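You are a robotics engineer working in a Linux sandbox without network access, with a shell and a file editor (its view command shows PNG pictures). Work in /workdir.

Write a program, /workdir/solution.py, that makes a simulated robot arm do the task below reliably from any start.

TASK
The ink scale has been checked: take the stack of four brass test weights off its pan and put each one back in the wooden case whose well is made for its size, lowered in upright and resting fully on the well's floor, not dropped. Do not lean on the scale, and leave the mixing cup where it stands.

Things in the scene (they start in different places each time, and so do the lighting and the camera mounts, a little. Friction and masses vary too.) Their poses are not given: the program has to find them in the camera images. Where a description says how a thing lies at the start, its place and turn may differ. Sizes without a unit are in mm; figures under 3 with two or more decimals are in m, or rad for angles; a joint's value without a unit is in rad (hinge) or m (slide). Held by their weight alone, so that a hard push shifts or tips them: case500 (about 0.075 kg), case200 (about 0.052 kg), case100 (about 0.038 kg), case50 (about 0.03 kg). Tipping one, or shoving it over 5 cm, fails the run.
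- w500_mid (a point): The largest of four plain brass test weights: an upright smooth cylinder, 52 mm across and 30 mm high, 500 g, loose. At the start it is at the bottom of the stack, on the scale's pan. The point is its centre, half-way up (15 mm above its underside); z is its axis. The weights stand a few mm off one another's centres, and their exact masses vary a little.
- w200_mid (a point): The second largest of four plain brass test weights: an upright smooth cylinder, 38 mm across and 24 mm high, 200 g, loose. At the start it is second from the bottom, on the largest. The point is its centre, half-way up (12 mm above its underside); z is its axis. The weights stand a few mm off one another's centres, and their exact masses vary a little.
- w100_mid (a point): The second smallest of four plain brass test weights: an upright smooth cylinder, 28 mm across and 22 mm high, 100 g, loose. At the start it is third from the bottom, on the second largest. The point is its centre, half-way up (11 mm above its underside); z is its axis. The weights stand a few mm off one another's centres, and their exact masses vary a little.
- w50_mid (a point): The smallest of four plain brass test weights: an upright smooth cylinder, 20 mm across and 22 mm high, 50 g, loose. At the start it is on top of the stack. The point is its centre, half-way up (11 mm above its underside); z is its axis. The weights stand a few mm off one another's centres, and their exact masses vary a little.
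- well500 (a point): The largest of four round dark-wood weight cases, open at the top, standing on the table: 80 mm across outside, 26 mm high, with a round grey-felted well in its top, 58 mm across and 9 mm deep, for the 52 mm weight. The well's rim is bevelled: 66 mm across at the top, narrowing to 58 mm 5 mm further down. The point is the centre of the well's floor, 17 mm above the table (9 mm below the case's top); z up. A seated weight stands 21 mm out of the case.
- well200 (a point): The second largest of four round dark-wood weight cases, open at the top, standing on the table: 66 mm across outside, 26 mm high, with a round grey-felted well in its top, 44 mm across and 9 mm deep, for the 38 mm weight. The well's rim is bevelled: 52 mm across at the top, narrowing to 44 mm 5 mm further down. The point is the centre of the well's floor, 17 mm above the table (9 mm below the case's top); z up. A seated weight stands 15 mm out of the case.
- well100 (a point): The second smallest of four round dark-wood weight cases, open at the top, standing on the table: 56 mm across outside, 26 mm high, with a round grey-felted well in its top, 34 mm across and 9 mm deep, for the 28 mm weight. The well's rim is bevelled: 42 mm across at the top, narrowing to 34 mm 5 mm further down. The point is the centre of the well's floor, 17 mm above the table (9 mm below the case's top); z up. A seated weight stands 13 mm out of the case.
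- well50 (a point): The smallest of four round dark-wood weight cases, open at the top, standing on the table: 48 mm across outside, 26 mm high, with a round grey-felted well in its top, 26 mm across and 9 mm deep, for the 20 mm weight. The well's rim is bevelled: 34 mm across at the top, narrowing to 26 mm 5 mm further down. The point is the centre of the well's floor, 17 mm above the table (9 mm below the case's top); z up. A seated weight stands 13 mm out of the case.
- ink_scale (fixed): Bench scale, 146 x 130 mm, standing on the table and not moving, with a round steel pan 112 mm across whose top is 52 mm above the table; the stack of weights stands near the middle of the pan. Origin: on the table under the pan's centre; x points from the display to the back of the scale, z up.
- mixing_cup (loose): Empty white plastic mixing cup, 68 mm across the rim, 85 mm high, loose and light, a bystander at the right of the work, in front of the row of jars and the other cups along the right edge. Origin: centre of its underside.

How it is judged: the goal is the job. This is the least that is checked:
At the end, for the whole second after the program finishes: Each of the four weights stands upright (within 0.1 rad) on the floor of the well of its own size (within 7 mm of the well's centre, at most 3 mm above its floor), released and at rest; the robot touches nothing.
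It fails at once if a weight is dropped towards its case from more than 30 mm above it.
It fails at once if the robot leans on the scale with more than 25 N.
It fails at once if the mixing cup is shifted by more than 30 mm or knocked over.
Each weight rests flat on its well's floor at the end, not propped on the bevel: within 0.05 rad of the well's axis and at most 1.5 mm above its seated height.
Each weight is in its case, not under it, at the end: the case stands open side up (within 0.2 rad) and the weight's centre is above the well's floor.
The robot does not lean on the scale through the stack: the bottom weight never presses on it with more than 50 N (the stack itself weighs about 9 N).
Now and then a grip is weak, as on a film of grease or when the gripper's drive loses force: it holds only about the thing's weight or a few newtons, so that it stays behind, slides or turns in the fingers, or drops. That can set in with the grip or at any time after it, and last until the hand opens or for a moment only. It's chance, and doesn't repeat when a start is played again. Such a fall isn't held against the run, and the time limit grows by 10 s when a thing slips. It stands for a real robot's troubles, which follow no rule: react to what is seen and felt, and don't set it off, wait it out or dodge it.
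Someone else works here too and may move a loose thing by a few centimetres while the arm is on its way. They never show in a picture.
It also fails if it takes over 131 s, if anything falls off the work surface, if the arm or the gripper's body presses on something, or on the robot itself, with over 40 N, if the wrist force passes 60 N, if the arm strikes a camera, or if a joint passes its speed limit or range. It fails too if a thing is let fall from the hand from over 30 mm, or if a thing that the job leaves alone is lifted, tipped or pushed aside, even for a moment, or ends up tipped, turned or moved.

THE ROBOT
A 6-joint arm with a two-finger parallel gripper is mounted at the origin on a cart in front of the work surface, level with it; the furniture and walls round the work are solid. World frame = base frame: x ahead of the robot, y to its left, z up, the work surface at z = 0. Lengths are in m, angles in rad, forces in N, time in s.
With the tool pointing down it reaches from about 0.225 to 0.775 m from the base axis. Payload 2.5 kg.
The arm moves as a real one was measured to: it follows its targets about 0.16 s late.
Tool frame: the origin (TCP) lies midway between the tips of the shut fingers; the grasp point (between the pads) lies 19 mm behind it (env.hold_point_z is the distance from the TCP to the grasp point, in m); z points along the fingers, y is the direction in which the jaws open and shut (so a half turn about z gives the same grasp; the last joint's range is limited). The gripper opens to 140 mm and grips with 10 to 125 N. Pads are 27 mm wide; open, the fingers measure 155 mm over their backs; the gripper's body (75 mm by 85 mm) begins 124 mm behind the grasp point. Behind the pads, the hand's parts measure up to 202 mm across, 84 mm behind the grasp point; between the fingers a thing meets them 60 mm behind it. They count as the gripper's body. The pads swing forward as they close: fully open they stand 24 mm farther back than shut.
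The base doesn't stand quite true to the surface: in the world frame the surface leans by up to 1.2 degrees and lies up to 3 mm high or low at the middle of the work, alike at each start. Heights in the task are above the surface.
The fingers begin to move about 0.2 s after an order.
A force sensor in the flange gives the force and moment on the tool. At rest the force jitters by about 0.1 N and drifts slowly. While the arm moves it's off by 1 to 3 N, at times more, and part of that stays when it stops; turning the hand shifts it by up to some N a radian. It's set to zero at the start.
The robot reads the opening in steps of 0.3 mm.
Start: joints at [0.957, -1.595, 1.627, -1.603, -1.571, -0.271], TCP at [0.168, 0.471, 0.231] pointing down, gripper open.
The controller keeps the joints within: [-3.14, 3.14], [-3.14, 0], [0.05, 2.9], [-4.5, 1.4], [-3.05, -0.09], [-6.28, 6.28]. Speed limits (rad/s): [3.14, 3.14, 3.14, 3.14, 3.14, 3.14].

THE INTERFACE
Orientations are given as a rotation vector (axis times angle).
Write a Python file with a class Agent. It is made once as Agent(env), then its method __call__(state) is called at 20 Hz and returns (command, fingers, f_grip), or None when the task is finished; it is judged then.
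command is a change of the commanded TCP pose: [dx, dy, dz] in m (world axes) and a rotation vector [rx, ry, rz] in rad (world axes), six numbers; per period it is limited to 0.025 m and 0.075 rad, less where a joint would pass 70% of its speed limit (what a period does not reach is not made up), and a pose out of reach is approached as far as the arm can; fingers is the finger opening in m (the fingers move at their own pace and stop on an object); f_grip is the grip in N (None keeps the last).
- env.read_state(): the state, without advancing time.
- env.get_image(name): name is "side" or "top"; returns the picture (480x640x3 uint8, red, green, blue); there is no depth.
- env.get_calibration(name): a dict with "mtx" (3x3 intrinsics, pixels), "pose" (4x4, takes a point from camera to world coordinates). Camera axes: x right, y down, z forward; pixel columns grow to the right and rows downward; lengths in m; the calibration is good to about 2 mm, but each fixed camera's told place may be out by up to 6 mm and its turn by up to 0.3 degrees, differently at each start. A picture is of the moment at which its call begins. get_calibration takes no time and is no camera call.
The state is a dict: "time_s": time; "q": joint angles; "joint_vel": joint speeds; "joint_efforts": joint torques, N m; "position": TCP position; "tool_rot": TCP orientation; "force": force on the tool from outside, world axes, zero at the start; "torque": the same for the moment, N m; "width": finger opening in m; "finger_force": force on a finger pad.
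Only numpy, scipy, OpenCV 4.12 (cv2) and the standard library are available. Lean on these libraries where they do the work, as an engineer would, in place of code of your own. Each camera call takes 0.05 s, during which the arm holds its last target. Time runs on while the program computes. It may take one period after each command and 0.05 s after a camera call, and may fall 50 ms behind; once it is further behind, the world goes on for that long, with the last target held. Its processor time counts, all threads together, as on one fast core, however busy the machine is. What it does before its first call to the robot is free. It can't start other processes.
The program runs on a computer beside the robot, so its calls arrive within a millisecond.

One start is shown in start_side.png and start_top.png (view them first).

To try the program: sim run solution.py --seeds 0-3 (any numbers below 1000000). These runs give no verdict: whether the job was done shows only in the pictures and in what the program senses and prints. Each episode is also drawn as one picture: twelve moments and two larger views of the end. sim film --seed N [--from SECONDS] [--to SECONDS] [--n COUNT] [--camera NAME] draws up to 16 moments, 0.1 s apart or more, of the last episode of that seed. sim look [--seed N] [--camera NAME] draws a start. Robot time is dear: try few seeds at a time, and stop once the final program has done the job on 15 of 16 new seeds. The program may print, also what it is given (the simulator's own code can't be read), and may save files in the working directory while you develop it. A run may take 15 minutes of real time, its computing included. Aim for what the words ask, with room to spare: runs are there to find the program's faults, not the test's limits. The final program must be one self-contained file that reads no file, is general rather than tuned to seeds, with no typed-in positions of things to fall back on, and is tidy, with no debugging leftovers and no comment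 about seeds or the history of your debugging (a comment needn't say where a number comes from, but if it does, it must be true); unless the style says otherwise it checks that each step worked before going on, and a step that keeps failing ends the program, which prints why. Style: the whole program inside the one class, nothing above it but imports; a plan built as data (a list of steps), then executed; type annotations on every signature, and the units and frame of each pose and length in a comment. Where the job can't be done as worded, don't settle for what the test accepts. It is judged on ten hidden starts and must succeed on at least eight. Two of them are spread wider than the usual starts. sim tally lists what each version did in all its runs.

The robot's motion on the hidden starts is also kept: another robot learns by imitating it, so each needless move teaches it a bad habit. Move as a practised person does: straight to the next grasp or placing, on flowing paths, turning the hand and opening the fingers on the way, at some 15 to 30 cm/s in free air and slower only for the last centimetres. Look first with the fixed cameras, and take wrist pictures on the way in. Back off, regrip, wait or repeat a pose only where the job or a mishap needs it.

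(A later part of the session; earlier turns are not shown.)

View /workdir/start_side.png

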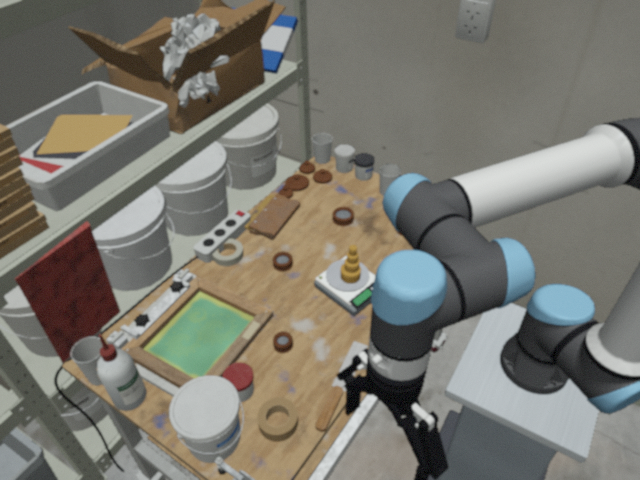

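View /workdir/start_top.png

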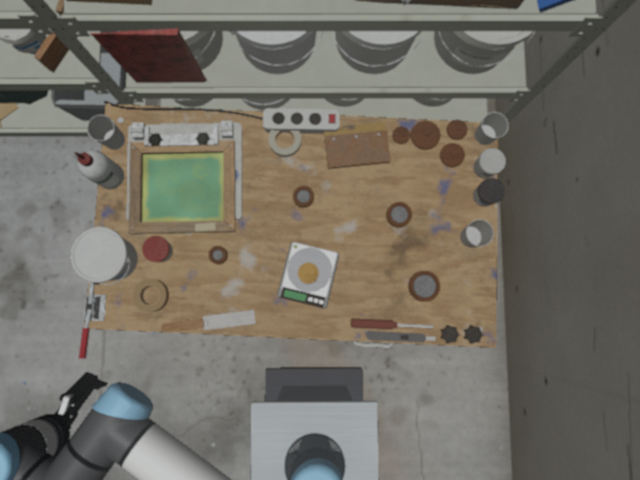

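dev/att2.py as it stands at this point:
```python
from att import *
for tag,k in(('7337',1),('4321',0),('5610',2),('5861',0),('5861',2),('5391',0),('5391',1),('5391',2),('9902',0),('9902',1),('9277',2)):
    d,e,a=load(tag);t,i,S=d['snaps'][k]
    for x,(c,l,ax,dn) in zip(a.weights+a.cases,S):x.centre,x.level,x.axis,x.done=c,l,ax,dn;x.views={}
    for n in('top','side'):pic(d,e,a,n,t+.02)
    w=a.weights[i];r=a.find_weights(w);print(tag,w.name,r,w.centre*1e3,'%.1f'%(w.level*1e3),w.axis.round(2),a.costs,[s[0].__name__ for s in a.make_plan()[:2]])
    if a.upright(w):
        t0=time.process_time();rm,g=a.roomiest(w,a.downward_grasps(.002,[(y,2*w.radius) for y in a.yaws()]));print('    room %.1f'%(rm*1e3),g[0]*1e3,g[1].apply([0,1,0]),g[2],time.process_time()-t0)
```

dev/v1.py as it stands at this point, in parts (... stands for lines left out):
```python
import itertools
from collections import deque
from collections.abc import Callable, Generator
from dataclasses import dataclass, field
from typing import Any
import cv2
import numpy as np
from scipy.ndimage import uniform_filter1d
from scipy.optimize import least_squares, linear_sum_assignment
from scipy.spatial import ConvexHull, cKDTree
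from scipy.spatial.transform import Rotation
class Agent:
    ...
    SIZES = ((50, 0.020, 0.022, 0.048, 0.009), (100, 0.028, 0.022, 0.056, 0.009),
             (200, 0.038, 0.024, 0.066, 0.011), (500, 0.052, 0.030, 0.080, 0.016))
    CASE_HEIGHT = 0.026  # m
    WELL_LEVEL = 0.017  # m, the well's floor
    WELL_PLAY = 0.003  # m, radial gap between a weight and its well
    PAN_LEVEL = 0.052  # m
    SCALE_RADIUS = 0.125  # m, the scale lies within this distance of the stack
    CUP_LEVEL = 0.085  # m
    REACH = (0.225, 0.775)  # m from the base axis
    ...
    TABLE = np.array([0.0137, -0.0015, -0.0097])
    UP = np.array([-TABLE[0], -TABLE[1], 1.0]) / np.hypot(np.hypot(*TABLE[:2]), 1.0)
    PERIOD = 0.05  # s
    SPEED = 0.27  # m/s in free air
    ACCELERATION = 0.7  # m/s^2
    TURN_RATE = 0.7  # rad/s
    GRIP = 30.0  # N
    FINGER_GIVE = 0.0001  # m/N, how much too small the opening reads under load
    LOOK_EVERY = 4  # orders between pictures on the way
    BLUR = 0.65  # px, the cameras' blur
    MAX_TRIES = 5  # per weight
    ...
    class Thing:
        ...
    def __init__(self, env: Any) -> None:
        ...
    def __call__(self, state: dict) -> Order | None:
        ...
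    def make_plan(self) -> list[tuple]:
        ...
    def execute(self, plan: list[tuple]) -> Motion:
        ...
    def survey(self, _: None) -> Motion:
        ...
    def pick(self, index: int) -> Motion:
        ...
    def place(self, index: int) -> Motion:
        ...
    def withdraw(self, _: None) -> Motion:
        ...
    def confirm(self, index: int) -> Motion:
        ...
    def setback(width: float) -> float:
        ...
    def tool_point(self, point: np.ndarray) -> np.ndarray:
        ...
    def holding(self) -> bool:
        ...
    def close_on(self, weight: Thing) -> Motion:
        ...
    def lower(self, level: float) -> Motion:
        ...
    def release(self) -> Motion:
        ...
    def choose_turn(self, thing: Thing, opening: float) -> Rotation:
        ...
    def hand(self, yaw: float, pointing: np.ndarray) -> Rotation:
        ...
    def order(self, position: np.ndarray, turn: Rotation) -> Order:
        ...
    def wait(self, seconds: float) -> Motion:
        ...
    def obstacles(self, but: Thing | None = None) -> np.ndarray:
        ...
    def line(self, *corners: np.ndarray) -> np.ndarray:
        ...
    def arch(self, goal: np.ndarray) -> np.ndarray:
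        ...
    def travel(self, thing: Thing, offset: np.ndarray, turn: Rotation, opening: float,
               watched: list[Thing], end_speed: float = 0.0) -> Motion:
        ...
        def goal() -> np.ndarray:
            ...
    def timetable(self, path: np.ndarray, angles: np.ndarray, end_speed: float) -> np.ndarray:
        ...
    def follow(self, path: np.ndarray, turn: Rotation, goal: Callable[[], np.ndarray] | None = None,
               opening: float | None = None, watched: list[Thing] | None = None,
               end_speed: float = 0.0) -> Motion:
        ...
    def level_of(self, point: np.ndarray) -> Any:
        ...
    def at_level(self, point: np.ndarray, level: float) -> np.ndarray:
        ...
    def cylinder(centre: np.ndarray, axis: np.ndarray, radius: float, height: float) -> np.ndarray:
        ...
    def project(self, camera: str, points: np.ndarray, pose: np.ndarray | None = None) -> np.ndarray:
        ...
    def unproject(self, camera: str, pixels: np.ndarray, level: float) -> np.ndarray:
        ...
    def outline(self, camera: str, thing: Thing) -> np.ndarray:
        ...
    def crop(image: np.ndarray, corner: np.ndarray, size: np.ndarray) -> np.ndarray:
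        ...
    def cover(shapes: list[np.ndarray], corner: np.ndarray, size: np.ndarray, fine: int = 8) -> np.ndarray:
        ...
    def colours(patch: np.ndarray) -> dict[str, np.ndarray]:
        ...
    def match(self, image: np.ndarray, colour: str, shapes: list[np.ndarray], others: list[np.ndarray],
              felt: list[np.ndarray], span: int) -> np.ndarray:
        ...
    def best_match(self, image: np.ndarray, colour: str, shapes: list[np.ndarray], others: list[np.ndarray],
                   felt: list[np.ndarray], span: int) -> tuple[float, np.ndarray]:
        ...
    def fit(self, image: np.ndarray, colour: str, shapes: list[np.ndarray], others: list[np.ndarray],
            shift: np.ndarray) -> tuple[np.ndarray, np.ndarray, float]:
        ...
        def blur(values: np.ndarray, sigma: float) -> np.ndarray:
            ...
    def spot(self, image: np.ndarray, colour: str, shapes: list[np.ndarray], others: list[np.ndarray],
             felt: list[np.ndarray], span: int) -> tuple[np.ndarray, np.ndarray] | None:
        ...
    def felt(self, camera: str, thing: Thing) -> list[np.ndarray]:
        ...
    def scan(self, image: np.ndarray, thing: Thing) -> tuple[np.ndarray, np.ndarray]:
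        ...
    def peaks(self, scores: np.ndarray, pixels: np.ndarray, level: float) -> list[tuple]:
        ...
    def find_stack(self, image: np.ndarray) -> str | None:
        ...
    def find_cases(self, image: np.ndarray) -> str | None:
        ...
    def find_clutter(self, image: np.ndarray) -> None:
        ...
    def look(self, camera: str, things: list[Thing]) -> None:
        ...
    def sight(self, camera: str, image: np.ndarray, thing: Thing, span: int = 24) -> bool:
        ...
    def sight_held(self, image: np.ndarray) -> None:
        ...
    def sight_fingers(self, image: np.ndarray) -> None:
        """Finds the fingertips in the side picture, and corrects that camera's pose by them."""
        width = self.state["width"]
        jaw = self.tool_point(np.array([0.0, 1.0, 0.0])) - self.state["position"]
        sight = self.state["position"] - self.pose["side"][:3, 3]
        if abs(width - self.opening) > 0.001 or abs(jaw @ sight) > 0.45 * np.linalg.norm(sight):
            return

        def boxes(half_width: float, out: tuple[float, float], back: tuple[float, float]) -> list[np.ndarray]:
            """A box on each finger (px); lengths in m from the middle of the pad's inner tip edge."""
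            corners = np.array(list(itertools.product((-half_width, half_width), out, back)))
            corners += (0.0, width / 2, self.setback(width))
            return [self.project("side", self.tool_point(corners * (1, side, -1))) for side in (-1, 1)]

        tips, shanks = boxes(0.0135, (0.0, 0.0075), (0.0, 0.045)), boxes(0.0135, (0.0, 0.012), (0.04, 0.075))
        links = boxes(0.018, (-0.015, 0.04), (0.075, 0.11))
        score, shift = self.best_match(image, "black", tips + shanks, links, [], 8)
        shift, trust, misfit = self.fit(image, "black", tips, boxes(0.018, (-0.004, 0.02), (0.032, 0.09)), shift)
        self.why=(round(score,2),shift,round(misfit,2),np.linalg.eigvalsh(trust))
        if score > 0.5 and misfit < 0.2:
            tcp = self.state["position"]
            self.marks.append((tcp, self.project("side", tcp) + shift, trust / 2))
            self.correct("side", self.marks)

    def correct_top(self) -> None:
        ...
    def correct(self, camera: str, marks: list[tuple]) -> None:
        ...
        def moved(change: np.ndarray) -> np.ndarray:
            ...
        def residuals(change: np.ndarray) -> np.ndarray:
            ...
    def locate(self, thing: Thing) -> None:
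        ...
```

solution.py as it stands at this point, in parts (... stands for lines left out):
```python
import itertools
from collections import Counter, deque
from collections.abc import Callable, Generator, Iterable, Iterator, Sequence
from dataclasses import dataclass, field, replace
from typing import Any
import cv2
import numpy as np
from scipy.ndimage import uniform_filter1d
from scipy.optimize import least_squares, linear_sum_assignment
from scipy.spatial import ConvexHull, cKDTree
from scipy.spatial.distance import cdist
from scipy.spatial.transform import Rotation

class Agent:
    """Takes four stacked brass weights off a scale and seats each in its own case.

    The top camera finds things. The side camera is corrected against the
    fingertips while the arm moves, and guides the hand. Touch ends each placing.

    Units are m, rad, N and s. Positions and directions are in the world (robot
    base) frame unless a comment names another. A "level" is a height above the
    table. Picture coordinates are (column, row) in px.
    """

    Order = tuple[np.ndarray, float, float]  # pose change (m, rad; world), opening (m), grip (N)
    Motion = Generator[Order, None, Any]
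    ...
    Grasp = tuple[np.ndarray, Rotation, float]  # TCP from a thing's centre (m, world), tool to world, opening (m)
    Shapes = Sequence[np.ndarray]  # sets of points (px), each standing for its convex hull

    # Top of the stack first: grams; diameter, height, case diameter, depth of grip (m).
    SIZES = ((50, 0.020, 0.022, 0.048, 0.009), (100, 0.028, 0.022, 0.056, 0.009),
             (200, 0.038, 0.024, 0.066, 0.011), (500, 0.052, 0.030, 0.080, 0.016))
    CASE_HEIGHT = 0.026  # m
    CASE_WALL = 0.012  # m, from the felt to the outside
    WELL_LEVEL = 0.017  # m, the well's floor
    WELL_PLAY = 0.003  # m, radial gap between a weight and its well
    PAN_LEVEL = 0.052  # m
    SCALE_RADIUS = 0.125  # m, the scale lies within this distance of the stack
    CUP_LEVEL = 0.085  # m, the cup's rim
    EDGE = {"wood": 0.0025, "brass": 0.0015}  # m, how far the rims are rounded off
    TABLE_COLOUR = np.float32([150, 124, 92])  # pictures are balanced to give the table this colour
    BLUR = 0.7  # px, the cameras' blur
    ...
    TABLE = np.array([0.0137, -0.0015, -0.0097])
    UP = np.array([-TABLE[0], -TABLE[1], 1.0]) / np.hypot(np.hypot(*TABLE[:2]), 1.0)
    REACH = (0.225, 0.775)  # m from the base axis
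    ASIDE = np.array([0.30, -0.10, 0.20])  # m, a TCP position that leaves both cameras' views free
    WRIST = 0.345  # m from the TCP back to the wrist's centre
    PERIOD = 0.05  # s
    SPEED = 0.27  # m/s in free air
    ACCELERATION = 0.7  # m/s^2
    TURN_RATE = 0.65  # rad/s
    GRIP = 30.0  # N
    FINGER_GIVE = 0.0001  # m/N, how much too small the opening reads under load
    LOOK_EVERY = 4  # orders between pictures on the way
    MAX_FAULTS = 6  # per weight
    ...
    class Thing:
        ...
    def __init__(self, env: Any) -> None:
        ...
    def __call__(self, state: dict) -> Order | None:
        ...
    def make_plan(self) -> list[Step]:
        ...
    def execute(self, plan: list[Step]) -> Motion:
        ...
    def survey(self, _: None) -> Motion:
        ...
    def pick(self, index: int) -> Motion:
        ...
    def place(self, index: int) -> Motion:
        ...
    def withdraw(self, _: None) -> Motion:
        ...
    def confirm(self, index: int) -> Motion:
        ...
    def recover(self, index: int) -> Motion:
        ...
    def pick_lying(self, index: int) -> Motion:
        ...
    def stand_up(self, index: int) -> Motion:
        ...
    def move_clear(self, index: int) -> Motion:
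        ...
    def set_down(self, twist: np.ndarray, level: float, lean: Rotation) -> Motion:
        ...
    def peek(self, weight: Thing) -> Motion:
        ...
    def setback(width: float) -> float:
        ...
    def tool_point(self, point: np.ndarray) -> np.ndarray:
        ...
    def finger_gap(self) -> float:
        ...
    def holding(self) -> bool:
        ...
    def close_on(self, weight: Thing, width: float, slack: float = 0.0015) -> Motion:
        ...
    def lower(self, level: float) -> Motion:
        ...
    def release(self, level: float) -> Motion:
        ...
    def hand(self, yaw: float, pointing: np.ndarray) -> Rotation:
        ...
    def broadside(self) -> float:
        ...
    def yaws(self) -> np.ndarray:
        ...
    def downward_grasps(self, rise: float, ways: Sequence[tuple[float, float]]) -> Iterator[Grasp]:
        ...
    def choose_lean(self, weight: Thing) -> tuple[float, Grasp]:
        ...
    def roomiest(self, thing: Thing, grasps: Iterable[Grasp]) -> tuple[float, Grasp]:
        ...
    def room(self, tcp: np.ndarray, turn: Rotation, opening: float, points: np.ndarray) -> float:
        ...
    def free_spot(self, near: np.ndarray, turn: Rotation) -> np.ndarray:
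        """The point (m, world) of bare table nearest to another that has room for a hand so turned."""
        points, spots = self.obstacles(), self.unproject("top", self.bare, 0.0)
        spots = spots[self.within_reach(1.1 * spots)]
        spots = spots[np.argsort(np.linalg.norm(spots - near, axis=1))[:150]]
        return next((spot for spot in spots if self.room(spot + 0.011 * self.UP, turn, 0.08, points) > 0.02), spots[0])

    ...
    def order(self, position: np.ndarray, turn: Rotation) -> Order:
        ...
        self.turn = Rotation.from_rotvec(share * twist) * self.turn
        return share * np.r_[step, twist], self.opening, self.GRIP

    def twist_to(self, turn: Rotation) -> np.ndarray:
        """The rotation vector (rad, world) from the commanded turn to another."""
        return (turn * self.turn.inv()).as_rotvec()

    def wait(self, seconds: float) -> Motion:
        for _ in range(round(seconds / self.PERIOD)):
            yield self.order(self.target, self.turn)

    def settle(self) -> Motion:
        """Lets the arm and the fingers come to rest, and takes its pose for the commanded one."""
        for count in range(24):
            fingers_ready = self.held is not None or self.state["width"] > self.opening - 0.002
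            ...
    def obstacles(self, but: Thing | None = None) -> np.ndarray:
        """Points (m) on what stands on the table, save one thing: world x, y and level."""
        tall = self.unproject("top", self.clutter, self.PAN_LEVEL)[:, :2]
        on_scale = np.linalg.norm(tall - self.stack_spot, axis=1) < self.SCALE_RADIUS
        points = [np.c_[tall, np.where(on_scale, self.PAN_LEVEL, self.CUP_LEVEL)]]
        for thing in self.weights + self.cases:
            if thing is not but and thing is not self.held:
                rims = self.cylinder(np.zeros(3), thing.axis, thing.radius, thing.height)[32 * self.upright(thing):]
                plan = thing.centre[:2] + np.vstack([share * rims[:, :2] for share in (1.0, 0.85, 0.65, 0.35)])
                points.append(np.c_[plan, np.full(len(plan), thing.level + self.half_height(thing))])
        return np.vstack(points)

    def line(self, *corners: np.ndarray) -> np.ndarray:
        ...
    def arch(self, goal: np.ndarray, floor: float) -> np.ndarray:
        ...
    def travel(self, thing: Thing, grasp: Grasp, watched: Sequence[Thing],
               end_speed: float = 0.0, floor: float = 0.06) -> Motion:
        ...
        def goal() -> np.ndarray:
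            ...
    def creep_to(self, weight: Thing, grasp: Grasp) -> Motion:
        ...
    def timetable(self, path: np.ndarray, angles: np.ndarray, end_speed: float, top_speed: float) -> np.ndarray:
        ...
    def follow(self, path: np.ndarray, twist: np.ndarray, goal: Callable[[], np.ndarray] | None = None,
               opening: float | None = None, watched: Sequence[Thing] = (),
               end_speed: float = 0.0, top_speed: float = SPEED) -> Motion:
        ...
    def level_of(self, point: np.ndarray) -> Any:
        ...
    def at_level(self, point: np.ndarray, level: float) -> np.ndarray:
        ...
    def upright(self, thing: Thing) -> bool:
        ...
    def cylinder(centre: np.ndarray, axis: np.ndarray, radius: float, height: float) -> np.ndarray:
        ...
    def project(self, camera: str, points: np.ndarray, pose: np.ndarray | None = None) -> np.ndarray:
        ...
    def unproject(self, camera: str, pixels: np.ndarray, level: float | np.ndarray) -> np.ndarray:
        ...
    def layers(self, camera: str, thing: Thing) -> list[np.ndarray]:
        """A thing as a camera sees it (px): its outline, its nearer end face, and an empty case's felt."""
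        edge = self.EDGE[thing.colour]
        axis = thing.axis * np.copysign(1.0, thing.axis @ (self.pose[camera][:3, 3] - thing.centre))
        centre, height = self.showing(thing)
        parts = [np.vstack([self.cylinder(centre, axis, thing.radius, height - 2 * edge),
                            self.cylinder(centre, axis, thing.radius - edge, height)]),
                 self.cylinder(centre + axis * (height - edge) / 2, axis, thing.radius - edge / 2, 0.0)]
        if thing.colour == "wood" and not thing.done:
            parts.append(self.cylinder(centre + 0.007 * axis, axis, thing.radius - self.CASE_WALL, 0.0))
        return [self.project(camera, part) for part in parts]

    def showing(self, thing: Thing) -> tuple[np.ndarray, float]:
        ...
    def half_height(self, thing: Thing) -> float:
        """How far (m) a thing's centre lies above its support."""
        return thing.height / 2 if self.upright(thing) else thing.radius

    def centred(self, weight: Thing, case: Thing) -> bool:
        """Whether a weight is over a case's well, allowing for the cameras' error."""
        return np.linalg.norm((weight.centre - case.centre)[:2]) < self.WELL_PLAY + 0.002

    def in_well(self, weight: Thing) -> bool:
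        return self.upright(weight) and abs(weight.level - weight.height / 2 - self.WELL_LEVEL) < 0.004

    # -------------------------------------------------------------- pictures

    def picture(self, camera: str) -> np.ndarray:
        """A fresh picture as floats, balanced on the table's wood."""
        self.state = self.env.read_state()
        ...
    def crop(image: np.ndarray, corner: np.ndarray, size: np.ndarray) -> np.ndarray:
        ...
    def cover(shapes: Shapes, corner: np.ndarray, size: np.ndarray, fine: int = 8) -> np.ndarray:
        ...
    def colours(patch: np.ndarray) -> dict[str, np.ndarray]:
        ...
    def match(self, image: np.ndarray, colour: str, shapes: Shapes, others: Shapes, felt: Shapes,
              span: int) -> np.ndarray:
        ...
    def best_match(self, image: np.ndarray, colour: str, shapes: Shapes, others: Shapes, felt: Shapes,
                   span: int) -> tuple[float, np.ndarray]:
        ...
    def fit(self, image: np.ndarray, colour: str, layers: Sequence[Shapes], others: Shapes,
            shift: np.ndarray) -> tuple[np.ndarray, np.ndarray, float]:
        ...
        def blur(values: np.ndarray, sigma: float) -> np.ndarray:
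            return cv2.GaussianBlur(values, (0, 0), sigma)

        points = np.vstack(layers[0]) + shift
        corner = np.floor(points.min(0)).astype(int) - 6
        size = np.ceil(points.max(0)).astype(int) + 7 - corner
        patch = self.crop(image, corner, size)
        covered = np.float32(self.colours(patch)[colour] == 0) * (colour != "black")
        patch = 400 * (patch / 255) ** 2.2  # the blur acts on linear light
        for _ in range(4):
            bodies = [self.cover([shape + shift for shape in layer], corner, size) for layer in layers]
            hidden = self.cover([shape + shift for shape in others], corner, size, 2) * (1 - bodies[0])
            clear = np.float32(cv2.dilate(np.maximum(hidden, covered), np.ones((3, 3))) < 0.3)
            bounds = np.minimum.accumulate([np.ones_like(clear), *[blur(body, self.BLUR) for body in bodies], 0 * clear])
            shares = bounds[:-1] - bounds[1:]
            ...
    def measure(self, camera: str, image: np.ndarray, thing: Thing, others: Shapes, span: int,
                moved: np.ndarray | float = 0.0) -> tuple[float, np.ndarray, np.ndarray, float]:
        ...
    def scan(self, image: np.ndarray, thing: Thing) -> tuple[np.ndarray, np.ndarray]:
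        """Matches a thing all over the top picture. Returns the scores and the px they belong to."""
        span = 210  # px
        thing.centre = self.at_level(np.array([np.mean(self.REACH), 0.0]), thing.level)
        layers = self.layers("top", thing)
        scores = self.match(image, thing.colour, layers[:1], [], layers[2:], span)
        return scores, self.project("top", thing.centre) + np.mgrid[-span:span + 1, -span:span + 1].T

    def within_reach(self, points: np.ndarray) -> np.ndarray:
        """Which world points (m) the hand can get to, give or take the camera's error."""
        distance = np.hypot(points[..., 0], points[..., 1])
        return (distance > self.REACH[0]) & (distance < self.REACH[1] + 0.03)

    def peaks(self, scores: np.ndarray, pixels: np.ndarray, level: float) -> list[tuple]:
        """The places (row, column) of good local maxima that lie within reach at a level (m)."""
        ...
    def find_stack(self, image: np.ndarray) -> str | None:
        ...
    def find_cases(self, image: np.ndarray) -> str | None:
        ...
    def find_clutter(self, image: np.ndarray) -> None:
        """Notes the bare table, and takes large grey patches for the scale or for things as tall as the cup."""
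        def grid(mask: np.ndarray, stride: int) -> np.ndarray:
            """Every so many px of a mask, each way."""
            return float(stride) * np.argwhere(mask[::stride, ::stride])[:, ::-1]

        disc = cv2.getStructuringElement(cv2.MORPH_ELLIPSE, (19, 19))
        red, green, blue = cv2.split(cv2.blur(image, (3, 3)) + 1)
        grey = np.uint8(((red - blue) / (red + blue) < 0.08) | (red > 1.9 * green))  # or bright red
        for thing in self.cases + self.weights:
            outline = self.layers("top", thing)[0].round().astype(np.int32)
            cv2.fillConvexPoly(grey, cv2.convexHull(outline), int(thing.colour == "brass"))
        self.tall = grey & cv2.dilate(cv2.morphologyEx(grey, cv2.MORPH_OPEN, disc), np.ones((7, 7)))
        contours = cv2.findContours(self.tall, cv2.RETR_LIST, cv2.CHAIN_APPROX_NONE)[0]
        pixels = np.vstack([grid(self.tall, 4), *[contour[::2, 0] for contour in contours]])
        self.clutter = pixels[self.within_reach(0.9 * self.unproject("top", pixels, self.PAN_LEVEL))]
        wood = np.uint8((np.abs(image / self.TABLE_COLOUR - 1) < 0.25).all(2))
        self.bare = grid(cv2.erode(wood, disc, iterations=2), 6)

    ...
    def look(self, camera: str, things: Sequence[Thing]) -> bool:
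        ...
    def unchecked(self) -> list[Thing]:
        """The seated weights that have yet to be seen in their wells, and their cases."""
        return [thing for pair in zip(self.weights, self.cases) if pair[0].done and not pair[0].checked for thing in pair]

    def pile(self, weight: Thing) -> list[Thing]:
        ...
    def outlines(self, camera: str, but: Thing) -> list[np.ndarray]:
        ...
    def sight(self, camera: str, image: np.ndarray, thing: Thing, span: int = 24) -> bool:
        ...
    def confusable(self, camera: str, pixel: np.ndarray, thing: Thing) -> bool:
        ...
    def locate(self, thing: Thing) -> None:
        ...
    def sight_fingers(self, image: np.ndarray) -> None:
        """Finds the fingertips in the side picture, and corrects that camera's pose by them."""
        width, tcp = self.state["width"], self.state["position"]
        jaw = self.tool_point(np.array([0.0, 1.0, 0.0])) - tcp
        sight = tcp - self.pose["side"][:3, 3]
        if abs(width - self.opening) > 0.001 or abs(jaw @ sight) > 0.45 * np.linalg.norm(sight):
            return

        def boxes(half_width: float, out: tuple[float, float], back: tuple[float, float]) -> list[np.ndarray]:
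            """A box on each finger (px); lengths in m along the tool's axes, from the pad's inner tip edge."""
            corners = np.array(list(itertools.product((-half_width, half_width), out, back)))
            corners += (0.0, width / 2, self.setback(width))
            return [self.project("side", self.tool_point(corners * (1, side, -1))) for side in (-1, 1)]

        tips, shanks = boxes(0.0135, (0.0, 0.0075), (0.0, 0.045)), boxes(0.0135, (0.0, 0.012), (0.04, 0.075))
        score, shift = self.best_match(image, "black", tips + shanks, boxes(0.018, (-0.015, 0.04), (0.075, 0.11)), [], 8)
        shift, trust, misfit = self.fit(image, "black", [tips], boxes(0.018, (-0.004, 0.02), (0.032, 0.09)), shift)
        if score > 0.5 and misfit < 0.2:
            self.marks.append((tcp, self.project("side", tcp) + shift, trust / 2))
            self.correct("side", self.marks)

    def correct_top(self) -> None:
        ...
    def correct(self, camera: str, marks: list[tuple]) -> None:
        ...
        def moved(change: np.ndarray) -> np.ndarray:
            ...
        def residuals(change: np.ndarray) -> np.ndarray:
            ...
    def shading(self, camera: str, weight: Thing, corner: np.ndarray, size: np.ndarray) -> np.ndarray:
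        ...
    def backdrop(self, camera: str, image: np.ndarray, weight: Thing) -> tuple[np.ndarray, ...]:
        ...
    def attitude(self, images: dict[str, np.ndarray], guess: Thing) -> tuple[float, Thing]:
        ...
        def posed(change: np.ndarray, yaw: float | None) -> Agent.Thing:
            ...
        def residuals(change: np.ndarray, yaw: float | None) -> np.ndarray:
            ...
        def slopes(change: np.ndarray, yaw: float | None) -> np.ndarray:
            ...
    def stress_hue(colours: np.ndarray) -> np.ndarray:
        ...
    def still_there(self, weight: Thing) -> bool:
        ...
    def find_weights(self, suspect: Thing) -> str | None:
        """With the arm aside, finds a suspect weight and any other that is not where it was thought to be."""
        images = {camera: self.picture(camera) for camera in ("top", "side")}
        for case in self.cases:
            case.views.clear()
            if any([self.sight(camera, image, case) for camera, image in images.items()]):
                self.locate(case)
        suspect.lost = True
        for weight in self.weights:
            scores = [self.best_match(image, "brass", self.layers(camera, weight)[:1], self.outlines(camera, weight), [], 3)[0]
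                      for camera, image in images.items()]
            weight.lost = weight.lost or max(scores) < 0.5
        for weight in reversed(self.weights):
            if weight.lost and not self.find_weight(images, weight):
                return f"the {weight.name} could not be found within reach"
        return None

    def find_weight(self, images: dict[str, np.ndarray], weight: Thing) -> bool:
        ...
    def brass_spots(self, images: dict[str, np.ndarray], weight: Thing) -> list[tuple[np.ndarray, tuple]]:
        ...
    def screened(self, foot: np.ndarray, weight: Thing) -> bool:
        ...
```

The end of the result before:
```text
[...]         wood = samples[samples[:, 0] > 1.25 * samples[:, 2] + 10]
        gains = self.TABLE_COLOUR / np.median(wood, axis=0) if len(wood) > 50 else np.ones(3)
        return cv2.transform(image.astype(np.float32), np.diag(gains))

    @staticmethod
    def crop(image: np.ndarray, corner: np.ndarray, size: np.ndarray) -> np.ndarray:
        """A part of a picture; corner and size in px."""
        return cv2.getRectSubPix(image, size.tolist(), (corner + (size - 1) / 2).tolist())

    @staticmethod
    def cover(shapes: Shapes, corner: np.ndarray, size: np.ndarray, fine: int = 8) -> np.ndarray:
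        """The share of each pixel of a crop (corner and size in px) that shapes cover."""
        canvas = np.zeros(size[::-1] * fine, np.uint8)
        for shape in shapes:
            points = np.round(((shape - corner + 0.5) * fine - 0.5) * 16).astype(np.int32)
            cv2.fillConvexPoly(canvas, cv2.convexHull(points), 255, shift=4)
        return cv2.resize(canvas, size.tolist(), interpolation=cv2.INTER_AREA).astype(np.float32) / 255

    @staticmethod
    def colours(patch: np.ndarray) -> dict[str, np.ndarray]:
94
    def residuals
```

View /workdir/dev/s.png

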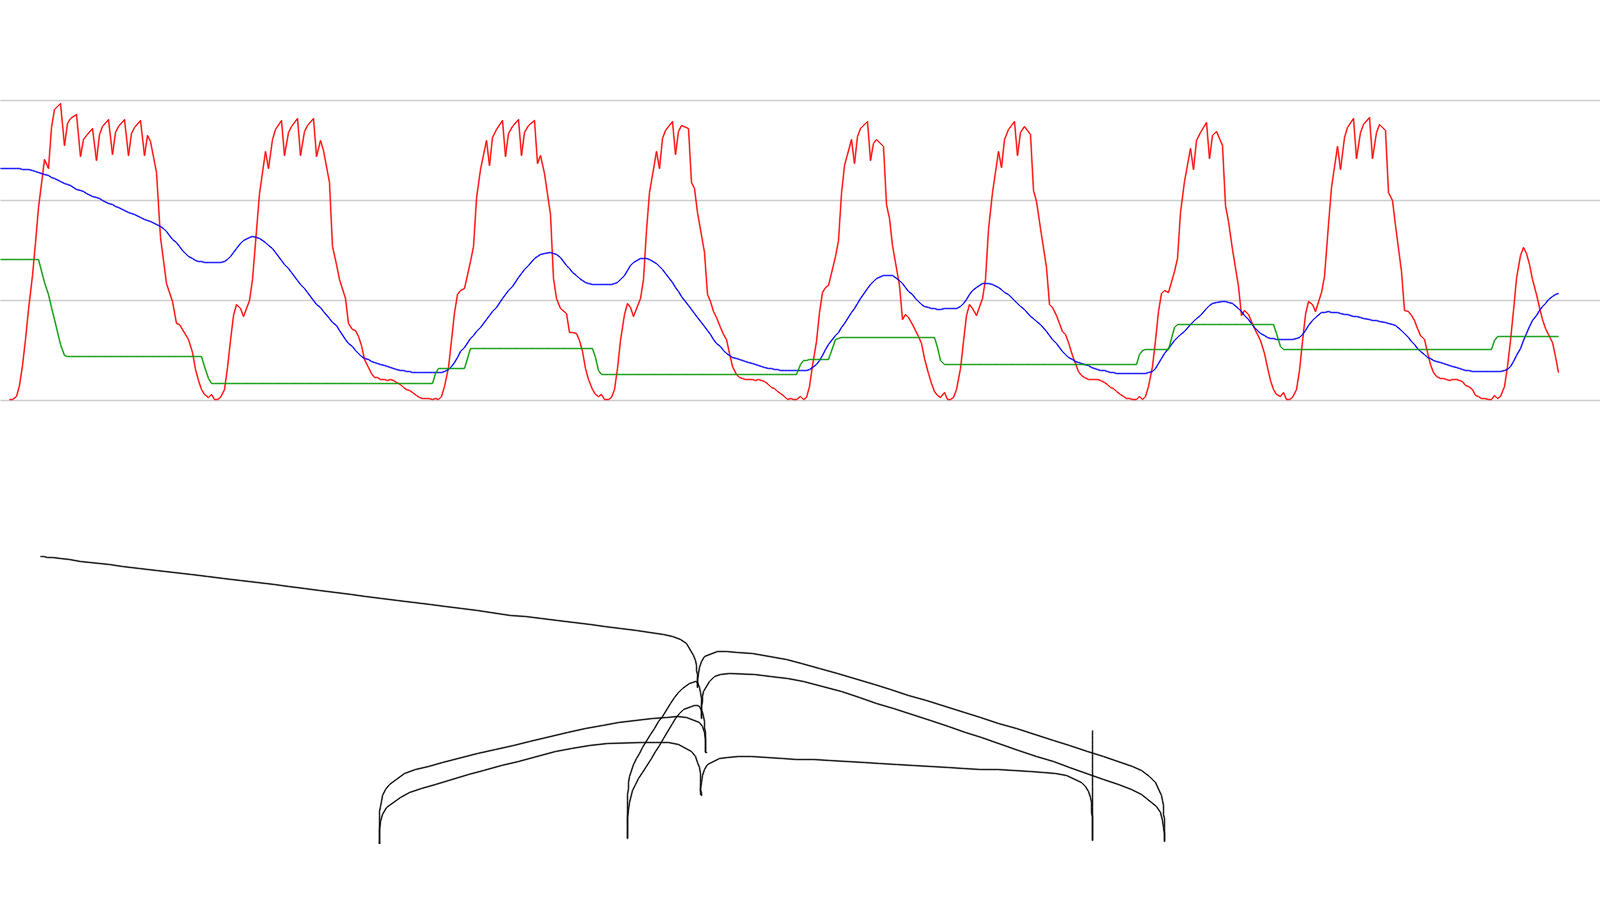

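```bash
cd /workdir; python3 - <<'E'
s=open('solution.py').read()
def rep(a,b):
    global s
    assert s.count(a)==1,(s.count(a),a); s=s.replace(a,b)
rep('''                rims = self.cylinder(np.zeros(3), thing.axis, thing.radius, thing.height)[32 * self.upright(thing):]
''','''                rims = self.cylinder(np.zeros(3), thing.axis, thing.radius, thing.height)
                if self.upright(thing):  # seen from above, its two rims are one
                    rims = rims[:len(rims) // 2]
''')
rep('''    def within_reach(self, points: np.ndarray) -> np.ndarray:
        """Which world points (m) the hand can get to, give or take the camera's error."""''','''    def within_reach(self, points: np.ndarray, extra: float = 0.03) -> np.ndarray:
        """Which world points (m) the hand could get to with some extra reach (m)."""''')
rep("self.REACH[1] + 0.03)","self.REACH[1] + extra)")
rep("self.within_reach(1.1 * spots)","self.within_reach(spots, -0.04)")
rep('self.within_reach(0.9 * self.unproject("top", pixels, self.PAN_LEVEL))','self.within_reach(self.unproject("top", pixels, self.PAN_LEVEL), 0.12)')
rep("Notes the bare table, and takes large grey patches for the scale or for things as tall as the cup.","Notes the bare table, and takes large grey or red patches for the scale or for tall things.")
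rep('''        grey = np.uint8(((red - blue) / (red + blue) < 0.08) | (red > 1.9 * green))  # or bright red''','''        other = np.uint8(((red - blue) / (red + blue) < 0.08) | (red > 1.9 * green))''')
rep("cv2.fillConvexPoly(grey,","cv2.fillConvexPoly(other,")
rep("self.tall = grey & cv2.dilate(cv2.morphologyEx(grey,","self.tall = other & cv2.dilate(cv2.morphologyEx(other,")
rep('''            bounds = np.minimum.accumulate([np.ones_like(clear), *[blur(body, self.BLUR) for body in bodies], 0 * clear])
''','''            blurred = [blur(body, self.BLUR) for body in bodies]
            bounds = np.minimum.accumulate([np.ones_like(clear), *blurred, np.zeros_like(clear)])
''')
rep('''        return [thing for pair in zip(self.weights, self.cases) if pair[0].done and not pair[0].checked for thing in pair]
''','''        return [thing for weight, case in zip(self.weights, self.cases)
                if weight.done and not weight.checked for thing in (weight, case)]
''')
rep('''        score, shift = self.best_match(image, "black", tips + shanks, boxes(0.018, (-0.015, 0.04), (0.075, 0.11)), [], 8)
''','''        links = boxes(0.018, (-0.015, 0.04), (0.075, 0.11))
        score, shift = self.best_match(image, "black", tips + shanks, links, [], 8)
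''')
rep('''            scores = [self.best_match(image, "brass", self.layers(camera, weight)[:1], self.outlines(camera, weight), [], 3)[0]
                      for camera, image in images.items()]
''','''            scores = [self.measure(camera, image, weight, self.outlines(camera, weight), 3)[0]
                      for camera, image in images.items()]
''')
rep('''    def wait(self, seconds: float) -> Motion:
''','''    def wait(self, seconds: float) -> Motion:
        """Holds the commanded pose."""
''')
rep('''    def in_well(self, weight: Thing) -> bool:
''','''    def in_well(self, weight: Thing) -> bool:
        """Whether a weight stands at the level of a well's floor."""
''')
rep("CASE_WALL = 0.012  # m, from the felt to the outside","FELT_BORDER = 0.012  # m, from the felt to a case's outside");rep("self.CASE_WALL","self.FELT_BORDER")
rep("Units are m, rad, N and s.","Units are m, rad, N and s.")
open('solution.py','w').write(s)
import ast
t=ast.parse(s);print([type(n).__name__ for n in t.body])
names={n.id for n in ast.walk(t) if isinstance(n,ast.Name)};attrs={n.attr for n in ast.walk(t) if isinstance(n,ast.Attribute)}
for n in ast.walk(t):
    if isinstance(n,ast.Lambda):print('lambda',n.lineno)
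    if isinstance(n,ast.FunctionDef):
        if n.returns is None or any(a.annotation is None and a.arg!='self' for a in n.args.args):print('unannotated',n.name)
        if n.name not in names|attrs:print('unused',n.name)
    if isinstance(n,(ast.Import,ast.ImportFrom)):
        for a in n.names:
            if (a.asname or a.name) not in names:print('unused import',a.name)
E
awk 'length>120{print FNR": "length}' solution.py; grep -nE "why|costs|seed|debug|print" solution.py; sed -n '/# ----.* tracking/,$p' solution.py; python3 dev/att2.py 2>&1 | tail -3
```

```text
['Import', 'ImportFrom', 'ImportFrom', 'ImportFrom', 'ImportFrom', 'Import', 'Import', 'ImportFrom', 'ImportFrom', 'ImportFrom', 'ImportFrom', 'ImportFrom', 'ClassDef']
unused __init__
unused __call__
140:                    print(f"Giving up: {fault}.")
142:                print(f"At {self.state['time_s']:.1f} s {fault}.")
146:        print("All four weights are seated in their cases.")
    # -------------------------------------------------------------- tracking

    def look(self, camera: str, things: Sequence[Thing]) -> bool:
        """Takes a picture, corrects the cameras by it and updates where things are. Returns whether all showed."""
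        image = self.picture(camera)
        if camera == "side" and self.held is None:
            self.sight_fingers(image)
        seen = [self.sight(camera, image, thing) for thing in things]
        if self.held is None:
            self.correct_top()
        for thing in self.weights + self.cases:
            if thing.views:
                self.locate(thing)
        for weight, case in zip(self.weights, self.cases):
            weight.checked |= bool(weight.done and weight.views and self.centred(weight, case))
        return all(seen)

    def unchecked(self) -> list[Thing]:
        """The seated weights that have yet to be seen in their wells, and their cases."""
        return [thing for weight, case in zip(self.weights, self.cases)
                if weight.done and not weight.checked for thing in (weight, case)]

    def pile(self, weight: Thing) -> list[Thing]:
        """The weights that stand in one stack with a weight, itself included."""
        return [other for other in self.weights
                if other is not self.held and np.linalg.norm((other.centre - weight.centre)[:2]) < 0.018]

    def outlines(self, camera: str, but: Thing) -> list[np.ndarray]:
        """The outlines (px) of the weights that are known to stand somewhere, save one."""
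        return [self.layers(camera, weight)[0] for weight in self.weights
                if weight.name != but.name and weight is not self.held and not weight.lost]

    def sight(self, camera: str, image: np.ndarray, thing: Thing, span: int = 24) -> bool:
        """Looks for a thing within span px of where it was, and notes the sighting."""
        others, moved = [], np.zeros(2)  # px
        if thing.colour == "brass":
            others, pile = self.outlines(camera, thing), [self.layers(camera, w)[0] for w in self.pile(thing)]
            if len(pile) > 1:
                moved, span = self.best_match(image, "brass", pile, [], [], span)[1], 3
        score, pixel, trust, misfit = self.measure(camera, image, thing, others, span, moved)
        jumped = np.linalg.norm(pixel - self.project(camera, thing.centre)) > 3.0
        if score < (0.52 if jumped else 0.4) or misfit > 0.33 or np.linalg.eigvalsh(trust)[0] < 6:
            return False
        if jumped and self.confusable(camera, pixel, thing):
            return False
        if camera in thing.views and np.linalg.norm(pixel - thing.views[camera][0]) < 2.5:
            old_pixel, old_trust, _ = thing.views[camera]
            if np.linalg.det(trust) < 0.8 * np.linalg.det(old_trust):  # still there, but partly hidden
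                pixel, trust = old_pixel, old_trust
        thing.views[camera] = (pixel, trust, self.state["time_s"])
        if thing.colour == "wood" and len(thing.views) == 2:
            first = self.pairs.get(thing.name, (thing.views["side"], thing.views["top"]))
            unmoved = np.linalg.norm(thing.views["side"][0] - first[0][0]) < 1.5
            self.pairs[thing.name] = (thing.views["side"], first[1]) if unmoved else first
        return True

    def confusable(self, camera: str, pixel: np.ndarray, thing: Thing) -> bool:
        """Whether another of a thing's kind, not stacked with it, shows at about a place (px)."""
        kin, own = (self.weights, self.pile(thing)) if thing.colour == "brass" else (self.cases, [thing])
        centres = [other.centre for other in kin if other not in own and other is not self.held]
        return any(np.linalg.norm(self.project(camera, centre) - pixel) < 7 for centre in centres)

    def locate(self, thing: Thing) -> None:
        """Places a thing by its newest sighting, and by the other camera's too if that agrees."""
        newest = max((view[2], camera) for camera, view in thing.views.items())[1]
        anchor = self.unproject(newest, thing.views[newest][0], thing.level)
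        total, pull = np.zeros((2, 2)), np.zeros(2)
        for camera, (pixel, trust, _) in thing.views.items():
            offset = (self.unproject(camera, pixel, thing.level) - anchor)[:2]  # m
            if np.linalg.norm(offset) < 0.003:
                slope = self.project(camera, anchor + 0.001 * np.eye(3)[:2]) - self.project(camera, anchor)
                trust = slope @ trust @ slope.T * (1.0 if camera == "side" else 0.3)
                total, pull = total + trust, pull + trust @ offset
        centre = self.at_level(anchor[:2] + np.linalg.solve(total, pull), thing.level)
        if thing.colour == "brass":  # the unseen weights of its stack go with it
            for other in self.pile(thing):
                if other is not thing and "side" not in other.views and "side" in thing.views:
                    other.centre = self.at_level(other.centre + centre - thing.centre, other.level)
                    other.views.clear()
        thing.centre = centre

    # ----------------------------------------------------------- calibration

    def sight_fingers(self, image: np.ndarray) -> None:
        """Finds the fingertips in the side picture, and corrects that camera's pose by them."""
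        width, tcp = self.state["width"], self.state["position"]
        jaw = self.tool_point(np.array([0.0, 1.0, 0.0])) - tcp
        sight = tcp - self.pose["side"][:3, 3]
        if abs(width - self.opening) > 0.001 or abs(jaw @ sight) > 0.45 * np.linalg.norm(sight):
            return

        def boxes(half_width: float, out: tuple[float, float], back: tuple[float, float]) -> list[np.ndarray]:
            """A box on each finger (px); lengths in m along the tool's axes, from the pad's inner tip edge."""
            corners = np.array(list(itertools.product((-half_width, half_width), out, back)))
            corners += (0.0, width / 2, self.setback(width))
            return [self.project("side", self.tool_point(corners * (1, side, -1))) for side in (-1, 1)]

        tips, shanks = boxes(0.0135, (0.0, 0.0075), (0.0, 0.045)), boxes(0.0135, (0.0, 0.012), (0.04, 0.075))
        links = boxes(0.018, (-0.015, 0.04), (0.075, 0.11))
        score, shift = self.best_match(image, "black", tips + shanks, links, [], 8)
        shift, trust, misfit = self.fit(image, "black", [tips], boxes(0.018, (-0.004, 0.02), (0.032, 0.09)), shift)
        if score > 0.5 and misfit < 0.2:
            self.marks.append((tcp, self.project("side", tcp) + shift, trust / 2))
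            self.correct("side", self.marks)

    def correct_top(self) -> None:
        """Corrects the top camera's pose by the cases that both cameras have seen."""
        if self.marks and self.pairs:
            self.correct("top", [(self.unproject("side", side[0], self.CASE_HEIGHT / 2), top[0], side[1] / 4)
                                 for side, top in self.pairs.values()])

    def correct(self, camera: str, marks: list[tuple]) -> None:
        """Fits a camera's pose, near the told one, to marks: (m world, px, trust 1/px^2)."""
        points, pixels, trusts = (np.array(column) for column in zip(*marks))
        roots = np.linalg.cholesky(trusts)

        def moved(change: np.ndarray) -> np.ndarray:
            """The pose (camera to world, m) after a change in units of 4 mm and 3 mrad."""
            pose = self.told[camera]["pose"].copy()
            pose[:3, 3] += 0.004 * change[:3]
            pose[:3, :3] = cv2.Rodrigues(0.003 * change[3:])[0] @ pose[:3, :3]
            return pose

        def residuals(change: np.ndarray) -> np.ndarray:
            errors = self.project(camera, points, moved(change)) - pixels
            return np.r_[np.arcsinh(np.einsum("ni,nij->nj", errors, roots)).ravel(), change]  # outliers count little

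        self.pose[camera] = moved(least_squares(residuals, np.zeros(6), ftol=1e-4).x)

    # -------------------------------------------------------- after a mishap

    def shading(self, camera: str, weight: Thing, corner: np.ndarray, size: np.ndarray) -> np.ndarray:
        """Draws a weight in a crop (px): for each pixel, the share covered and that times the normal (world)."""
        centre, height = self.showing(weight)
        rims = self.cylinder(centre, weight.axis, weight.radius - 0.0003, height - 0.0006).reshape(2, -1, 3)
        strips = np.stack([rims[0], rims[1], np.roll(rims[1], 1, 0), np.roll(rims[0], 1, 0)], axis=1)
        canvas = np.zeros((*size[::-1] * 6, 4), np.float32)
        for faces in (strips, rims):
            middles = faces.mean(1)
            normals = (middles - centre) / np.linalg.norm(middles - centre, axis=1, keepdims=True)
            facing = ((self.pose[camera][:3, 3] - middles) * normals).sum(1) > 0
            outlines = np.round(((self.project(camera, faces) - corner + 0.5) * 6 - 0.5) * 16).astype(np.int32)
            for outline, normal in zip(outlines[facing], normals[facing]):
                cv2.fillConvexPoly(canvas, outline, (1.0, *normal), shift=4)
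        return cv2.GaussianBlur(cv2.resize(canvas, size.tolist(), interpolation=cv2.INTER_AREA), (0, 0), self.BLUR)

    def backdrop(self, camera: str, image: np.ndarray, weight: Thing) -> tuple[np.ndarray, ...]:
        """The crop round a weight: corner and size (px), pixels that count, colours, background, brass tint."""
        centre = self.project(camera, weight.centre)
        reach = np.linalg.norm(self.layers(camera, weight)[0] - centre, axis=1).max() + 7  # px
        corner, size = np.int32(centre - reach), np.full(2, int(2 * reach) + 2)
        patch = self.crop(image, corner, size)
        brass = self.colours(patch)["brass"]
        hidden = np.float32(brass == 0) + self.cover(self.outlines(camera, weight), corner, size, 2)
        clear = cv2.dilate(hidden, np.ones((3, 3))) < 0.3
        outside = np.float32(cv2.dilate(hidden + (cv2.blur(brass, (2, 2)) > 0), np.ones((6, 6))) < 0.3)
        patch = (patch / 255) ** 2.2  # linear light
        sums = cv2.GaussianBlur(np.dstack([patch * outside[..., None], outside]), (31, 31), 2.0) + 1e-20
        tint = patch[brass > 0.9].sum(0) + 1e-6
        return corner, size, clear, patch[clear], (sums[..., :3] / sums[..., 3:])[clear], tint / np.linalg.norm(tint)

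    def attitude(self, images: dict[str, np.ndarray], guess: Thing) -> tuple[float, Thing]:
        """Finds the pose near a guess, upright or lying, in which a drawn weight looks most like the pictures.

        With one picture the level of its support is kept. Returns the share of the
        difference from the bare background that stays unexplained, and the weight so posed.
        """
        views = {camera: self.backdrop(camera, image, guess) for camera, image in images.items()}
        support = guess.level - self.half_height(guess)  # m, level

        def posed(change: np.ndarray, yaw: float | None) -> Agent.Thing:
            """The guess moved by x, y and level (mm, world), upright or lying near a yaw (rad from world x)."""
            angle = None if yaw is None else yaw + 0.1 * change[3]
            axis = self.UP if yaw is None else np.cross(self.UP, (np.sin(angle), -np.cos(angle), 0.0))
            trial = replace(guess, axis=axis / np.linalg.norm(axis))
            trial.level = guess.level + 0.001 * change[2] if len(views) > 1 else support + self.half_height(trial)
            ray = self.unproject(next(iter(views)), self.project(next(iter(views)), guess.centre), trial.level)
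            trial.centre = self.at_level(ray[:2] + 0.001 * change[:2], trial.level)
            return trial

        def residuals(change: np.ndarray, yaw: float | None) -> np.ndarray:
            """What is left of the pictures under the light that suits that pose best."""
            trial, lit, rest = posed(change, yaw), [], []
            for camera, (corner, size, clear, patch, behind, tint) in views.items():
                drawn = self.shading(camera, trial, corner, size)[clear]
                lit.append((drawn[:, None, :] * tint[:, None]).reshape(-1, 4))
                rest.append((patch - behind * (1 - drawn[:, :1])).ravel())
            lit, rest = np.vstack(lit), np.concatenate(rest)
            light = np.linalg.solve(lit.T @ lit + 1e-3 * np.eye(4), lit.T @ rest)
            return np.r_[self.stress_hue(rest - lit @ light), 0.003 * change]

        def slopes(change: np.ndarray, yaw: float | None) -> np.ndarray:
            here = residuals(change, yaw)
            return np.column_stack([residuals(change + 0.6 * step, yaw) - here for step in np.eye(4)]) / 0.6

        yaws = [None, *np.linspace(0.0, np.pi, 6, endpoint=False)]
        if guess.felt_axis is not None:
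            yaws = [np.arctan2(guess.felt_axis[1], guess.felt_axis[0])]
        fits = [least_squares(residuals, np.zeros(4), slopes, args=(yaw,), x_scale=3.0, max_nfev=6, ftol=0.01)
                for yaw in yaws]
        on_case = any(np.linalg.norm((case.centre - guess.centre)[:2]) < case.radius for case in self.cases)
        doubt = 1.25 if on_case else 1.0  # against a case's rings a standing weight can pass for a lying one
        best = int(np.argmin([fit.cost * (1.0 if yaw is None else doubt) for fit, yaw in zip(fits, yaws)]))
        whole = sum((self.stress_hue(view[3] - view[4]) ** 2).sum() for view in views.values())
        return 2 * fits[best].cost / (whole + 1e-9), posed(fits[best].x, yaws[best])

    @staticmethod
    def stress_hue(colours: np.ndarray) -> np.ndarray:
        """Colour differences, flattened, with their brightness (which the wood's grain upsets) counting less."""
        colours = colours.reshape(-1, 3)
        return (colours - 0.5 * colours.mean(1, keepdims=True)).ravel()

    def still_there(self, weight: Thing) -> bool:
        """Whether the side camera shows a weight standing about where it last stood."""
        image = self.picture("side")
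        score, pixel, trust, misfit = self.measure("side", image, weight, self.outlines("side", weight), 3)
        stray = np.linalg.norm(pixel - self.project("side", weight.centre))  # px
        if score < 0.5 or misfit > 0.28 or stray > 3.5 or np.linalg.eigvalsh(trust)[0] < 12:
            return False
        alone = len(self.pile(weight)) == 1 and not self.in_well(weight)
        if alone and not self.upright(self.attitude({"side": image}, weight)[1]):
            return False
        weight.views = {"side": (pixel, trust, self.state["time_s"])}
        self.locate(weight)
        return True

    def find_weights(self, suspect: Thing) -> str | None:
        """With the arm aside, finds a suspect weight and any other that is not where it was thought to be."""
        images = {camera: self.picture(camera) for camera in ("top", "side")}
        for case in self.cases:
            case.views.clear()
            if any([self.sight(camera, image, case) for camera, image in images.items()]):
                self.locate(case)
        suspect.lost = True
        for weight in self.weights:
            scores = [self.measure(camera, image, weight, self.outlines(camera, weight), 3)[0]
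                      for camera, image in images.items()]
            weight.lost = weight.lost or max(scores) < 0.5
        for weight in reversed(self.weights):
            if weight.lost and not self.find_weight(images, weight):
                return f"the {weight.name} could not be found within reach"
        return None

    def find_weight(self, images: dict[str, np.ndarray], weight: Thing) -> bool:
        """Finds a lost weight among the brass that the others do not explain, or else on its stack."""
        weight.views = {}
        trials = [self.attitude({camera: images[camera] for camera in cameras},
                                replace(weight, centre=centre, level=self.level_of(centre), axis=self.UP))
                  for centre, cameras in self.brass_spots(images, weight)]
        trials = [trial for trial in trials if trial[0] < 0.7]
        if trials:
            trial = trials[np.argmin([trial[0] for trial in trials])][1]
            support = trial.level - self.half_height(trial)  # m, level
            for level in (0.0, self.PAN_LEVEL):
                support = level if abs(support - level) < 0.004 else max(support, 0.0)
            weight.axis, weight.level = trial.axis, support + self.half_height(trial)
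            weight.centre = self.at_level(trial.centre, weight.level)
        elif len(self.pile(weight)) > 1 and self.sight("side", images["side"], weight):
            self.locate(weight)
        else:
            return False
        case = self.cases[self.weights.index(weight)]
        weight.lost, weight.felt_axis = False, None
        weight.done = case.done = weight.done and self.in_well(weight) and self.centred(weight, case)
        weight.checked = weight.done
        return True

    def brass_spots(self, images: dict[str, np.ndarray], weight: Thing) -> list[tuple[np.ndarray, tuple]]:
        """Centres (m, world) of unexplained brass patches of about a weight's size, and who sees them."""
        masks = {}
        for camera, image in images.items():
            mask = np.uint8(self.colours(cv2.blur(image, (3, 3)))["brass"] > 0)
            for outline in self.outlines(camera, weight):
                cv2.fillConvexPoly(mask, cv2.convexHull(outline.round().astype(np.int32)), 0)
            masks[camera] = cv2.morphologyEx(mask, cv2.MORPH_OPEN, np.ones((4, 4)))
        side = cv2.GaussianBlur(np.float32(masks["side"]), (0, 0), 150 * weight.radius)
        scale = self.told["top"]["mtx"][0, 0] / self.pose["top"][2, 3]  # px/m
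        area = np.pi * (weight.radius * scale) ** 2  # px^2
        _, _, stats, pixels = cv2.connectedComponentsWithStats(masks["top"])
        spots = []
        for size, pixel in zip(stats[1:, cv2.CC_STAT_AREA], pixels[1:]):
            ray = self.unproject("top", pixel, np.arange(0.009, 0.11, 0.001))
            if 0.3 * area < size < 2.2 * area and self.within_reach(ray[0]):
                shown = cv2.remap(side, np.float32(self.project("side", ray))[None], None, cv2.INTER_LINEAR)[0]
                centre, cameras = ray[shown.argmax()], ("top", "side")
                support = self.PAN_LEVEL * self.tall[int(pixel[1]), int(pixel[0])]  # m, its level as seen from the top
                resting = self.unproject("top", pixel, support + weight.height / 2)
                if shown.max() < 0.4 or self.screened(resting - weight.height / 2 * self.UP, weight):
                    centre, cameras = resting, ("top",)
                spots.append((centre, cameras))
        return spots

    def screened(self, foot: np.ndarray, weight: Thing) -> bool:
        """Whether something taller than a case stands between a weight's foot (m, world) and the side camera."""
        ray = foot + np.linspace(0.01, 0.12, 30)[:, None] * (self.pose["side"][:3, 3] - foot)
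        points = self.obstacles(weight)
        points = points[points[:, 2] > self.PAN_LEVEL - 0.001]
        close = cdist(ray[:, :2], points[:, :2]) < weight.radius
        return bool((close & (self.level_of(ray)[:, None] < points[:, 2] - 0.005)).any())
    w=a.weights[i];r=a.find_weights(w);print(tag,w.name,r,w.centre*1e3,'%.1f'%(w.level*1e3),w.axis.round(2),a.costs,[s[0].__name__ for s in a.make_plan()[:2]])
                                                                                                            ^^^^^^^
AttributeError: 'Agent' object has no attribute 'costs'. Did you mean: 'cases'?
```

```bash
cd /workdir; sed -i 's/if other is not thing and "side" not in other.views and "side" in thing.views:/if other is not thing and "side" not in other.views:/' solution.py; sim run solution.py --seeds 100-107
```

```text
seed 100: ran (31.22 s, 0.07 s of it while the program computed)
  peaks (forces smoothed over 0.04 s; joint_speed as a share of its limit): {'wrist_N': 15.23, 'joint_speed': 0.45}
  printed:
    At 22.3 s the 500 g weight was not felt to rest on its well's floor.
    At 25.1 s the 500 g weight slipped from the fingers.
    All four weights are seated in their cases.
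seed 101: ran (25.97 s, 0.07 s of it while the program computed)
  peaks (forces smoothed over 0.04 s; joint_speed as a share of its limit): {'wrist_N': 7.0, 'joint_speed': 0.45}
  printed:
    All four weights are seated in their cases.
seed 102: ran (28.73 s, 0.08 s of it while the program computed)
  peaks (forces smoothed over 0.04 s; joint_speed as a share of its limit): {'wrist_N': 9.94, 'joint_speed': 0.46}; upsets: ['case500 was moved 26 mm at 2.8 s']
  printed:
    At 3.7 s the 50 g weight slipped from the fingers.
    At 11.1 s the 100 g weight slipped from the fingers.
    All four weights are seated in their cases.
seed 103: ran (31.22 s, 0.07 s of it while the program computed)
  peaks (forces smoothed over 0.04 s; joint_speed as a share of its limit): {'wrist_N': 21.49, 'joint_speed': 0.47}; upsets: ['case500 was moved 18 mm at 4.4 s']
  printed:
    At 17.4 s the 200 g weight was not felt to rest on its well's floor.
    At 20.0 s the 200 g weight slipped from the fingers.
    All four weights are seated in their cases.
seed 104: ran (25.75 s)
  peaks (forces smoothed over 0.04 s; joint_speed as a share of its limit): {'wrist_N': 8.27, 'joint_speed': 0.46}
  printed:
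    All four weights are seated in their cases.
seed 105: ran (26.0 s)
  peaks (forces smoothed over 0.04 s; joint_speed as a share of its limit): {'wrist_N': 6.51, 'joint_speed': 0.45}; upsets: ['case500 was moved 29 mm at 21.4 s']
  printed:
    All four weights are seated in their cases.
seed 106: ran (24.92 s, 0.07 s of it while the program computed)
  peaks (forces smoothed over 0.04 s; joint_speed as a share of its limit): {'wrist_N': 8.45, 'joint_speed': 0.45}
  printed:
    All four weights are seated in their cases.
seed 107: ran (24.71 s, 0.06 s of it while the program computed)
  peaks (forces smoothed over 0.04 s; joint_speed as a share of its limit): {'wrist_N': 7.0, 'joint_speed': 0.45}
  printed:
    All four weights are seated in their cases.
seed 100 drawn, picture: /workdir/pics/film_46_100.png
seed 101 drawn, picture: /workdir/pics/film_46_101.png
seed 102 drawn, picture: /workdir/pics/film_46_102.png
seed 103 drawn, picture: /workdir/pics/film_46_103.png
seed 104 drawn, picture: /workdir/pics/film_46_104.png
seed 105 drawn, picture: /workdir/pics/film_46_105.png
seed 106 drawn, picture: /workdir/pics/film_46_106.png
seed 107 drawn, picture: /workdir/pics/film_46_107.png
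8 run
```

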